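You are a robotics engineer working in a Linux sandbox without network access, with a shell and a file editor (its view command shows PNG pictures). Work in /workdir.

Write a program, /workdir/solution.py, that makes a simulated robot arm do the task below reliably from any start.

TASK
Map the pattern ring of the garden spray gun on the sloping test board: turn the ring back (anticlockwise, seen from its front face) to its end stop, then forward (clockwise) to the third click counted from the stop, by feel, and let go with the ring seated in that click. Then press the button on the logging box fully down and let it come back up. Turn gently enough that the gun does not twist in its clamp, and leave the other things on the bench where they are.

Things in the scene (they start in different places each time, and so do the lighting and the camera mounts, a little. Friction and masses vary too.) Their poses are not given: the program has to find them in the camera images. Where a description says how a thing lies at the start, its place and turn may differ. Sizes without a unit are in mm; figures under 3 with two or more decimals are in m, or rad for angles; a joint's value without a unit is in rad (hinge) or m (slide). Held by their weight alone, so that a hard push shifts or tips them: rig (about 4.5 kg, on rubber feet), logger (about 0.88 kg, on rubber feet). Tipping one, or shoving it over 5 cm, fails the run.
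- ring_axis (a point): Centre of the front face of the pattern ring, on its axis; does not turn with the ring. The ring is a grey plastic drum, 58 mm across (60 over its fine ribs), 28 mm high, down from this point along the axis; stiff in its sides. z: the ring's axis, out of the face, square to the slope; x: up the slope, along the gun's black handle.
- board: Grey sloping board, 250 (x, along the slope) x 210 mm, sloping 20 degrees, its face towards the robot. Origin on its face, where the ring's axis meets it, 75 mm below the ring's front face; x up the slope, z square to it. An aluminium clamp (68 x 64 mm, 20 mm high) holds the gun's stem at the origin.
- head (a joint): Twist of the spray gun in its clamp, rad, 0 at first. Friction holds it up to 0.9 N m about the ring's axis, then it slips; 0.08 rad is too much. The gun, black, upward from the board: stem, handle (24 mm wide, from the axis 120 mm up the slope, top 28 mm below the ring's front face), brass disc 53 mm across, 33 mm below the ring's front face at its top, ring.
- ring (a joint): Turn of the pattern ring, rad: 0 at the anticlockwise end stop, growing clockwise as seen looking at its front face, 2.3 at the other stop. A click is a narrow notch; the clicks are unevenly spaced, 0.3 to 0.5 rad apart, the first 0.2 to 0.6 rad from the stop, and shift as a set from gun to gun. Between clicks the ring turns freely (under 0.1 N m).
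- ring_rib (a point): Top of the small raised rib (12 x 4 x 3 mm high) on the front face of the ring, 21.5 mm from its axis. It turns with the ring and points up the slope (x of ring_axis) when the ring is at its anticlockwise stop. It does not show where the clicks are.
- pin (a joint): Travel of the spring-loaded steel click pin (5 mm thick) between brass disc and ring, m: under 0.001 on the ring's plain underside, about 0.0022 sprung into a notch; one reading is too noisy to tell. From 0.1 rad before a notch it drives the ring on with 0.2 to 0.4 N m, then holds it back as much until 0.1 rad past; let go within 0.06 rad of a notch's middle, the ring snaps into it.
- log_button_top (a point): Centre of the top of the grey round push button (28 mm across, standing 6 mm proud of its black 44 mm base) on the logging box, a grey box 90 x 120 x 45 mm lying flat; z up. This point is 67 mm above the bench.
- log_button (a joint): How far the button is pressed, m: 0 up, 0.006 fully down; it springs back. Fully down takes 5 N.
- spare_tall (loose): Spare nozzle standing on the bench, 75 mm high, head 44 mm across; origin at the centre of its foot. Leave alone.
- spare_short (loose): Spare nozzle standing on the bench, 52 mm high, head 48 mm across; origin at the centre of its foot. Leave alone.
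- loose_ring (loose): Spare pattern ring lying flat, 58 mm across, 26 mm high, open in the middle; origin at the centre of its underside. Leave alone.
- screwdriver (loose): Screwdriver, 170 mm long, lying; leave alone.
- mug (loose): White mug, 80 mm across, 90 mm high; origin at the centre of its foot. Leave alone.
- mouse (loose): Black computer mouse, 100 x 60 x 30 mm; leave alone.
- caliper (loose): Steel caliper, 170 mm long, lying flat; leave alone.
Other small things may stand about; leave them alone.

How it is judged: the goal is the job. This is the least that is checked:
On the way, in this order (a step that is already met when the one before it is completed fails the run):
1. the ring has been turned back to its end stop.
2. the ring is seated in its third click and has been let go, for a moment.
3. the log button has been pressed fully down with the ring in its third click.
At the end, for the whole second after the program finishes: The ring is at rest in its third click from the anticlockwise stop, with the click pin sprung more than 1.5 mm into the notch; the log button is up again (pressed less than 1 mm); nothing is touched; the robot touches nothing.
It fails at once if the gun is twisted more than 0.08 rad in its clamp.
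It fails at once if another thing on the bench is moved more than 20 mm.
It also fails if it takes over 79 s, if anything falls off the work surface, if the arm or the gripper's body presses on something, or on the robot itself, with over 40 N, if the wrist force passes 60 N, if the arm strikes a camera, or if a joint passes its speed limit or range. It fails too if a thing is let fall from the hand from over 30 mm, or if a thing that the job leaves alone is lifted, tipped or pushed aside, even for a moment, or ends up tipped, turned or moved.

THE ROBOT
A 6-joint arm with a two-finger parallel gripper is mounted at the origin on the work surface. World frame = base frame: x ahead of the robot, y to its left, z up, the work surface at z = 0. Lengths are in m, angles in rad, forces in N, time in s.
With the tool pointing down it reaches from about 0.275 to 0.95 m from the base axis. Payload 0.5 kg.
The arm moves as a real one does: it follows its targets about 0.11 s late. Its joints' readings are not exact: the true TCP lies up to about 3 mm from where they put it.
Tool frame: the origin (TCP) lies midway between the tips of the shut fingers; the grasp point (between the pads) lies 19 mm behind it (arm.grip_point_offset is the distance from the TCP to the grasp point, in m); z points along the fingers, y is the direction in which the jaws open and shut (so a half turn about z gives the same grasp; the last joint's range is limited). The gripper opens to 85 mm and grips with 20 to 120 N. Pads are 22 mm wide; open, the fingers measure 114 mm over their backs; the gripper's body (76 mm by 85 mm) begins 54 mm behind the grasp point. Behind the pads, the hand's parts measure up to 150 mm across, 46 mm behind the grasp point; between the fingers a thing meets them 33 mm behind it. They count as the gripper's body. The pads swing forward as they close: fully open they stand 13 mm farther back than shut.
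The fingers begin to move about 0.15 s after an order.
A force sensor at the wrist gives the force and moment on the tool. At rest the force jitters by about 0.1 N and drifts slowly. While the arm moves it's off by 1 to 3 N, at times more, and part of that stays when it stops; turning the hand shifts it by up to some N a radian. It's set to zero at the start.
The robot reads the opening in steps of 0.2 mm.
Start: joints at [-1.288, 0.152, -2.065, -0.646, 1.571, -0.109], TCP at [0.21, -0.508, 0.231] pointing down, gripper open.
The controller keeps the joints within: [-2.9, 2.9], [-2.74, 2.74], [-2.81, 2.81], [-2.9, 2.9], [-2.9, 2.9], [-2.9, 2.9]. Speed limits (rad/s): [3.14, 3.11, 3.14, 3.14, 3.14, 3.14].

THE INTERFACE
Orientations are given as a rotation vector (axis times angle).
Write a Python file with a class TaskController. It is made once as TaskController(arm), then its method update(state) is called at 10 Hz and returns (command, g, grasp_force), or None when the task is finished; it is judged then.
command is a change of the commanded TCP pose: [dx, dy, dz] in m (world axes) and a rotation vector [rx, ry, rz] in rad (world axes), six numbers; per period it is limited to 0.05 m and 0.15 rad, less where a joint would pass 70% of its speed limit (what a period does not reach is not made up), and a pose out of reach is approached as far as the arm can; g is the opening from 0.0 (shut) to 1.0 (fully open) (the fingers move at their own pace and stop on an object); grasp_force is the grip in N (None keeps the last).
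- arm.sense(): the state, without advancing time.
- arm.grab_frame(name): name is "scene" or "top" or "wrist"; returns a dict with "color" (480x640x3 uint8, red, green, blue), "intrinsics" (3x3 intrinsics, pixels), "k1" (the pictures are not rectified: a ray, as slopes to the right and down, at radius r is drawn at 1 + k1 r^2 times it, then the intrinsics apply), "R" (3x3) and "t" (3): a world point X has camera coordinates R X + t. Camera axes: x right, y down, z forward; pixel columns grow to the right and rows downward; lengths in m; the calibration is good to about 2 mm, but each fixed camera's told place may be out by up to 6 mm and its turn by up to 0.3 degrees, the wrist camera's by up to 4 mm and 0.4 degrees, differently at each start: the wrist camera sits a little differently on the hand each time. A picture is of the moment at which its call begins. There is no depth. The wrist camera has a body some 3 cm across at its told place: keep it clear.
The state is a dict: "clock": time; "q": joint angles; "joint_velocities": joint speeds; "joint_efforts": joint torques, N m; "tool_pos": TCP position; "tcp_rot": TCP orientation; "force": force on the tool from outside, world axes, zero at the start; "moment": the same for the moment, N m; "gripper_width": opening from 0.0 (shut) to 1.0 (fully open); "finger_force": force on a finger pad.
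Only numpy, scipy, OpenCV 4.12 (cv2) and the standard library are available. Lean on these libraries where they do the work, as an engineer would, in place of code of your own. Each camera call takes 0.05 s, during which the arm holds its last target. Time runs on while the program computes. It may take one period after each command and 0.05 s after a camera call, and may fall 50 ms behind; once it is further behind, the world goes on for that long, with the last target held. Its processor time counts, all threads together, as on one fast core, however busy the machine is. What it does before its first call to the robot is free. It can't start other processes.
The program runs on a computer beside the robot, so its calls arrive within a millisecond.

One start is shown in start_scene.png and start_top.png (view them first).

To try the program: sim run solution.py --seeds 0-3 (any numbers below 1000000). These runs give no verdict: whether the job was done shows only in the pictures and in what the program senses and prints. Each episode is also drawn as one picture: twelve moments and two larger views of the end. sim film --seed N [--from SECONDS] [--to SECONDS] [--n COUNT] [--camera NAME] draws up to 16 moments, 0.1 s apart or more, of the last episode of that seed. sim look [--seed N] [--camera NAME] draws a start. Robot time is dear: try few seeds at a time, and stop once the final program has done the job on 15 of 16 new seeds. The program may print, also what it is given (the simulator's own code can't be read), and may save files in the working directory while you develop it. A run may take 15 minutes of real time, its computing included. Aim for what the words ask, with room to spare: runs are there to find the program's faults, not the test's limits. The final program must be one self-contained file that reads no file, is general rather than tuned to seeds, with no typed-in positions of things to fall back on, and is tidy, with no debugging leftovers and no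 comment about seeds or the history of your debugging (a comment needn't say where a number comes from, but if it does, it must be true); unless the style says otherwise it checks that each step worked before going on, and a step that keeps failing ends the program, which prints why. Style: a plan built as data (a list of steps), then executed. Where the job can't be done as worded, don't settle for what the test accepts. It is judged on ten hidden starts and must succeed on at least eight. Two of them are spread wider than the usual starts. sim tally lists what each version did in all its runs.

View /workdir/start_scene.png

View /workdir/start_top.png

```bash
cd /workdir; ls -la; sim --help; sim run --help; sim look --help; sim film --help; nproc; python3 -V
```

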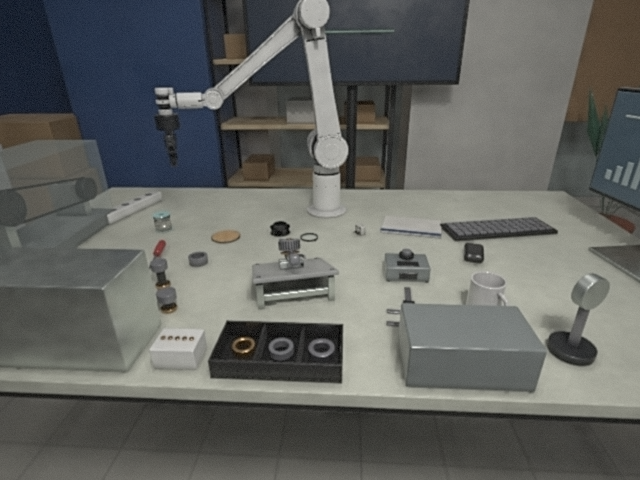

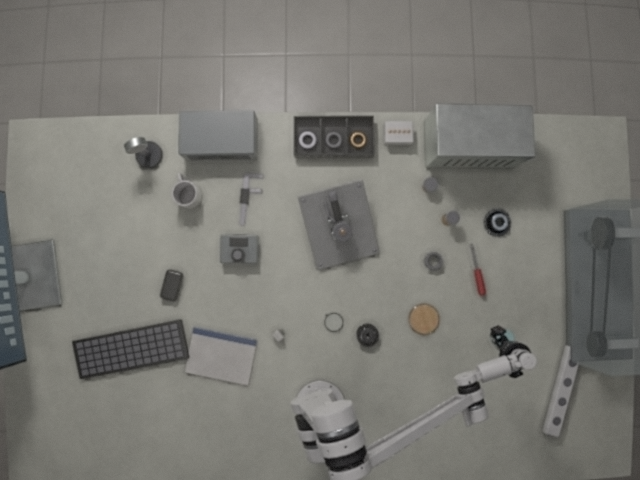

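```text
total 756
drwxr-xr-x  3 agent agent   4096 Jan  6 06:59 .
drwxr-xr-x 23 root  root    4096 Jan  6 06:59 ..
drwxr-xr-x  2 agent agent   4096 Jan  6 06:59 pics
-rw-r--r--  1 agent agent 410870 Jan  1  1970 start_scene.png
-rw-r--r--  1 agent agent 344567 Jan  1  1970 start_top.png
usage: sim [-h] {run,look,film,tally} ...

positional arguments:
  {run,look,film,tally}

options:
  -h, --help            show this help message and exit
usage: sim run [-h] [--seeds SEEDS] [--film] program

positional arguments:
  program

options:
  -h, --help     show this help message and exit
  --seeds SEEDS
  --film
usage: sim look [-h] [--seed SEED] [--camera CAMERA]

options:
  -h, --help       show this help message and exit
  --seed SEED
  --camera CAMERA
usage: sim film [-h] [--seed SEED] [--from START] [--to STOP] [--n N]
                [--camera CAMERA]

options:
  -h, --help       show this help message and exit
  --seed SEED
  --from START
  --to STOP
  --n N
  --camera CAMERA
4
Python 3.13.15
```

```bash
cd /workdir; for s in 0 1 2 3 4 5; do sim look --seed $s --camera top; done; sim look --seed 0 --camera wrist; sim look --seed 0; ls pics; sim tally
```

```text
picture: /workdir/pics/look_1.png
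picture: /workdir/pics/look_2.png
picture: /workdir/pics/look_3.png
picture: /workdir/pics/look_4.png
picture: /workdir/pics/look_5.png
picture: /workdir/pics/look_6.png
picture: /workdir/pics/look_7.png
picture: /workdir/pics/look_8.png
look_1.png
look_2.png
look_3.png
look_4.png
look_5.png
look_6.png
look_7.png
look_8.png
no runs yet
```

```bash
cd /workdir; python3 -c "
import cv2,numpy as np
ims=[cv2.imread(f'pics/look_{i}.png') for i in range(1,9)]
print([i.shape for i in ims])
cv2.imwrite('m.png',np.vstack([np.hstack(ims[0:3]),np.hstack(ims[3:6])]))
"
```

View /workdir/m.png

View /workdir/pics/look_7.png

```text
[(480, 640, 3), (480, 640, 3), (480, 640, 3), (480, 640, 3), (480, 640, 3), (480, 640, 3), (480, 640, 3), (480, 640, 3)]
```

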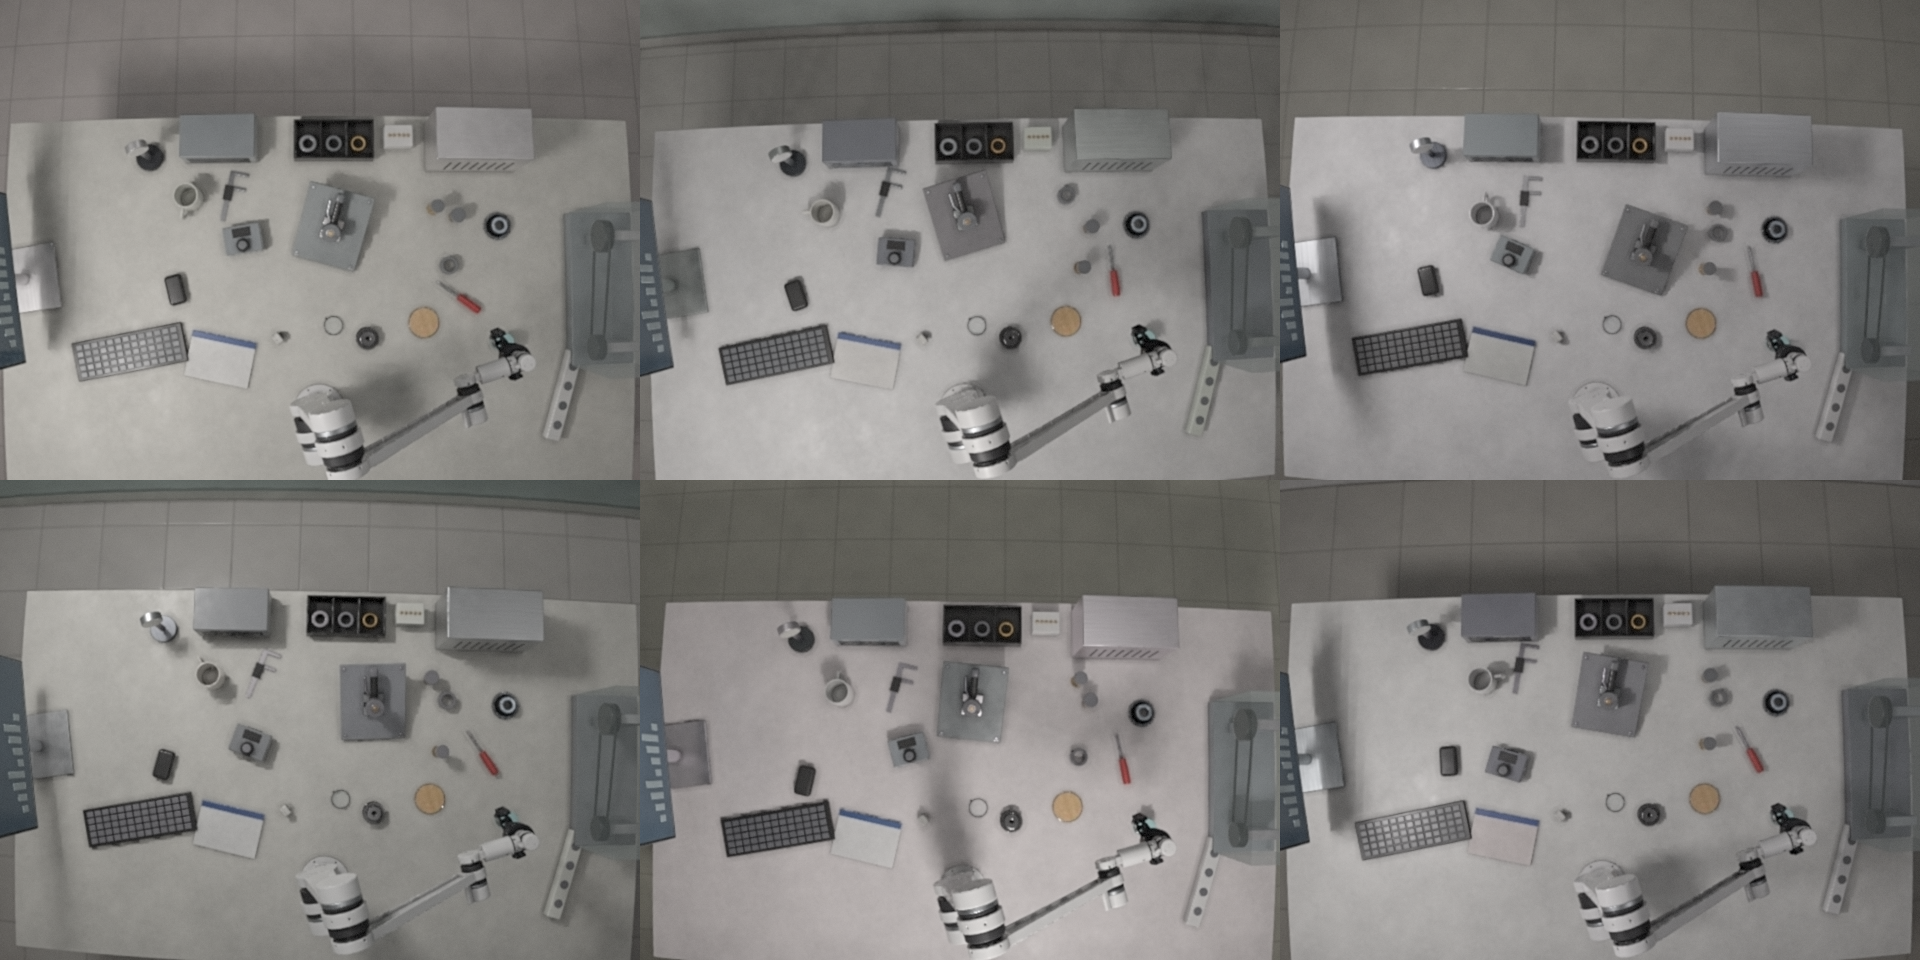

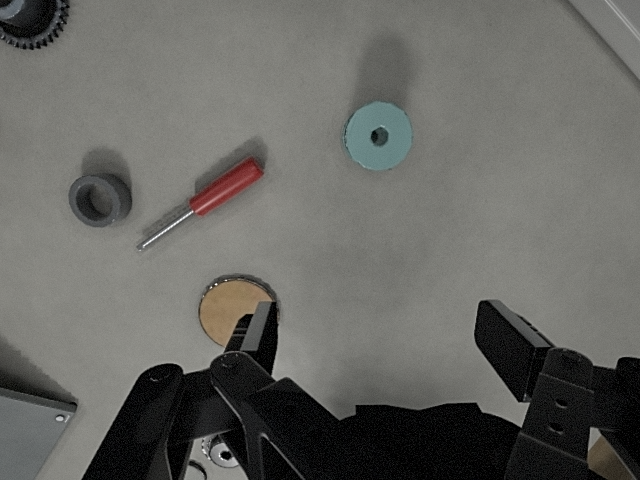

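```bash
cd /workdir; mkdir -p d; cat > probe0.py <<'E'
import numpy as np, pickle, time, os
from scipy.spatial.transform import Rotation as Rot
np.set_printoptions(precision=4,suppress=True)
class TaskController:
    def __init__(s,arm): s.arm=arm
    def update(s,st):
        fr={n:s.arm.grab_frame(n) for n in ('top','scene','wrist')}
        k=len([f for f in os.listdir('/workdir/d') if f.startswith('s0_')])
        pickle.dump((st,fr),open(f'/workdir/d/s0_{time.time_ns()}.pkl','wb'))
        print(st, s.arm.grip_point_offset, [a for a in dir(s.arm) if a[0]!='_'])
        for n,f in fr.items(): print(n,f['intrinsics'],f['k1'],f['R'],-f['R'].T@f['t'],f.keys())
        R=Rot.from_rotvec(st['tcp_rot']).as_matrix(); f=fr['wrist']
        print(R, R.T@f['R'].T, R.T@(-f['R'].T@f['t']-st['tool_pos']))
        return None
E
sim run probe0.py --seeds 0-1; ls d
```

```text
seed 0: ran (1.45 s)
  peaks (forces smoothed over 0.04 s; joint_speed as a share of its limit): {'wrist_N': 0.09, 'joint_speed': 0.0}
  printed:
    {'clock': 0.0, 'q': array([-1.2882,  0.1521, -2.0659, -0.6454,  1.5708, -0.1092]), 'joint_velocities': array([ 0.0006, -0.0002, -0.0006, -0.0005, -0.0005,  0.0003]), 'joint_efforts': array([  0.0095, -12.9252,  12.614 ,  -2.0485,  -0.0037,   0.0047]), 'tool_pos': array([ 0.2099, -0.5078,  0.2306]), 'tcp_rot': array([-2.6104,  1.7459,  0.0022]), 'force': array([0., 0., 0.]), 'moment': array([-0.    , -0.0006,  0.0004]), 'finger_force': 0.0, 'gripper_width': 1.0001170960187353} 0.0187 ['IKError', 'grab_frame', 'grip_point_offset', 'sense']
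    top [[564.9907   0.     320.717 ]
     [  0.     564.9907 240.693 ]
     [  0.       0.       1.    ]] -0.1426960058078633 [[-0.0074 -1.      0.0008]
     [-0.9978  0.0073 -0.0666]
     [ 0.0666 -0.0013 -0.9978]] [ 0.4234 -0.0029  1.8346] dict_keys(['color', 'intrinsics', 'k1', 'R', 't'])
    scene [[392.104    0.     321.5735]
     [  0.     392.104  242.3065]
     [  0.       0.       1.    ]] -0.0018533355893372218 [[-0.096   0.9954  0.0071]
     [ 0.457   0.0504 -0.888 ]
     [-0.8843 -0.082  -0.4597]] [1.4959 0.0994 0.5985] dict_keys(['color', 'intrinsics', 'k1', 'R', 't'])
    wrist [[338.0311   0.     322.5871]
     [  0.     338.0311 238.6535]
     [  0.       0.       1.    ]] -0.050038080651747904 [[-0.9243 -0.3818 -0.0006]
     [-0.3662  0.8861  0.284 ]
     [-0.1079  0.2628 -0.9588]] [ 0.2577 -0.5653  0.374 ] dict_keys(['color', 'intrinsics', 'k1', 'R', 't'])
    [[ 0.3819 -0.9242 -0.0005]
     [-0.9242 -0.3819  0.0018]
     [-0.0018 -0.0002 -1.    ]] [[-0.0001 -0.9593 -0.2823]
     [ 1.      0.     -0.0004]
     [ 0.0004 -0.2823  0.9593]] [ 0.0711 -0.0222 -0.1435]
seed 1: ran (1.45 s)
  peaks (forces smoothed over 0.04 s; joint_speed as a share of its limit): {'wrist_N': 0.09, 'joint_speed': 0.0}
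  printed:
    {'clock': 0.0, 'q': array([-1.2882,  0.1522, -2.0659, -0.6454,  1.5708, -0.1092]), 'joint_velocities': array([ 0.0002,  0.0001, -0.0005, -0.0003,  0.0007,  0.0009]), 'joint_efforts': array([  0.0121, -12.9406,  12.6198,  -2.0468,   0.0093,   0.0109]), 'tool_pos': array([ 0.2099, -0.5078,  0.2306]), 'tcp_rot': array([-2.6104,  1.7459,  0.0022]), 'force': array([0., 0., 0.]), 'moment': array([0.0074, 0.0049, 0.0028]), 'finger_force': 0.0, 'gripper_width': 1.0001170960187353} 0.0187 ['IKError', 'grab_frame', 'grip_point_offset', 'sense']
    top [[564.9907   0.     320.717 ]
     [  0.     564.9907 240.693 ]
     [  0.       0.       1.    ]] -0.1426960058078633 [[-0.0205 -0.9998 -0.0025]
     [-0.9972  0.0206 -0.0718]
     [ 0.0718  0.0011 -0.9974]] [0.405  0.0074 1.8563] dict_keys(['color', 'intrinsics', 'k1', 'R', 't'])
    scene [[392.104    0.     321.5735]
     [  0.     392.104  242.3065]
     [  0.       0.       1.    ]] -0.0018533355893372218 [[-0.0663  0.9978  0.0072]
     [ 0.4354  0.0354 -0.8995]
     [-0.8978 -0.0565 -0.4368]] [1.4991 0.0757 0.5617] dict_keys(['color', 'intrinsics', 'k1', 'R', 't'])
    wrist [[338.0311   0.     322.5871]
     [  0.     338.0311 238.6535]
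     [  0.       0.       1.    ]] -0.050038080651747904 [[-0.9243 -0.3818 -0.0006]
     [-0.3662  0.8861  0.284 ]
     [-0.1079  0.2628 -0.9588]] [ 0.2577 -0.5653  0.374 ] dict_keys(['color', 'intrinsics', 'k1', 'R', 't'])
    [[ 0.3818 -0.9242 -0.0005]
     [-0.9242 -0.3818  0.0018]
     [-0.0018 -0.0002 -1.    ]] [[-0.0001 -0.9593 -0.2823]
     [ 1.      0.     -0.0004]
     [ 0.0004 -0.2823  0.9593]] [ 0.0711 -0.0222 -0.1435]
2 run
s0_1799218825437020644.pkl
s0_1799218825634248072.pkl
```

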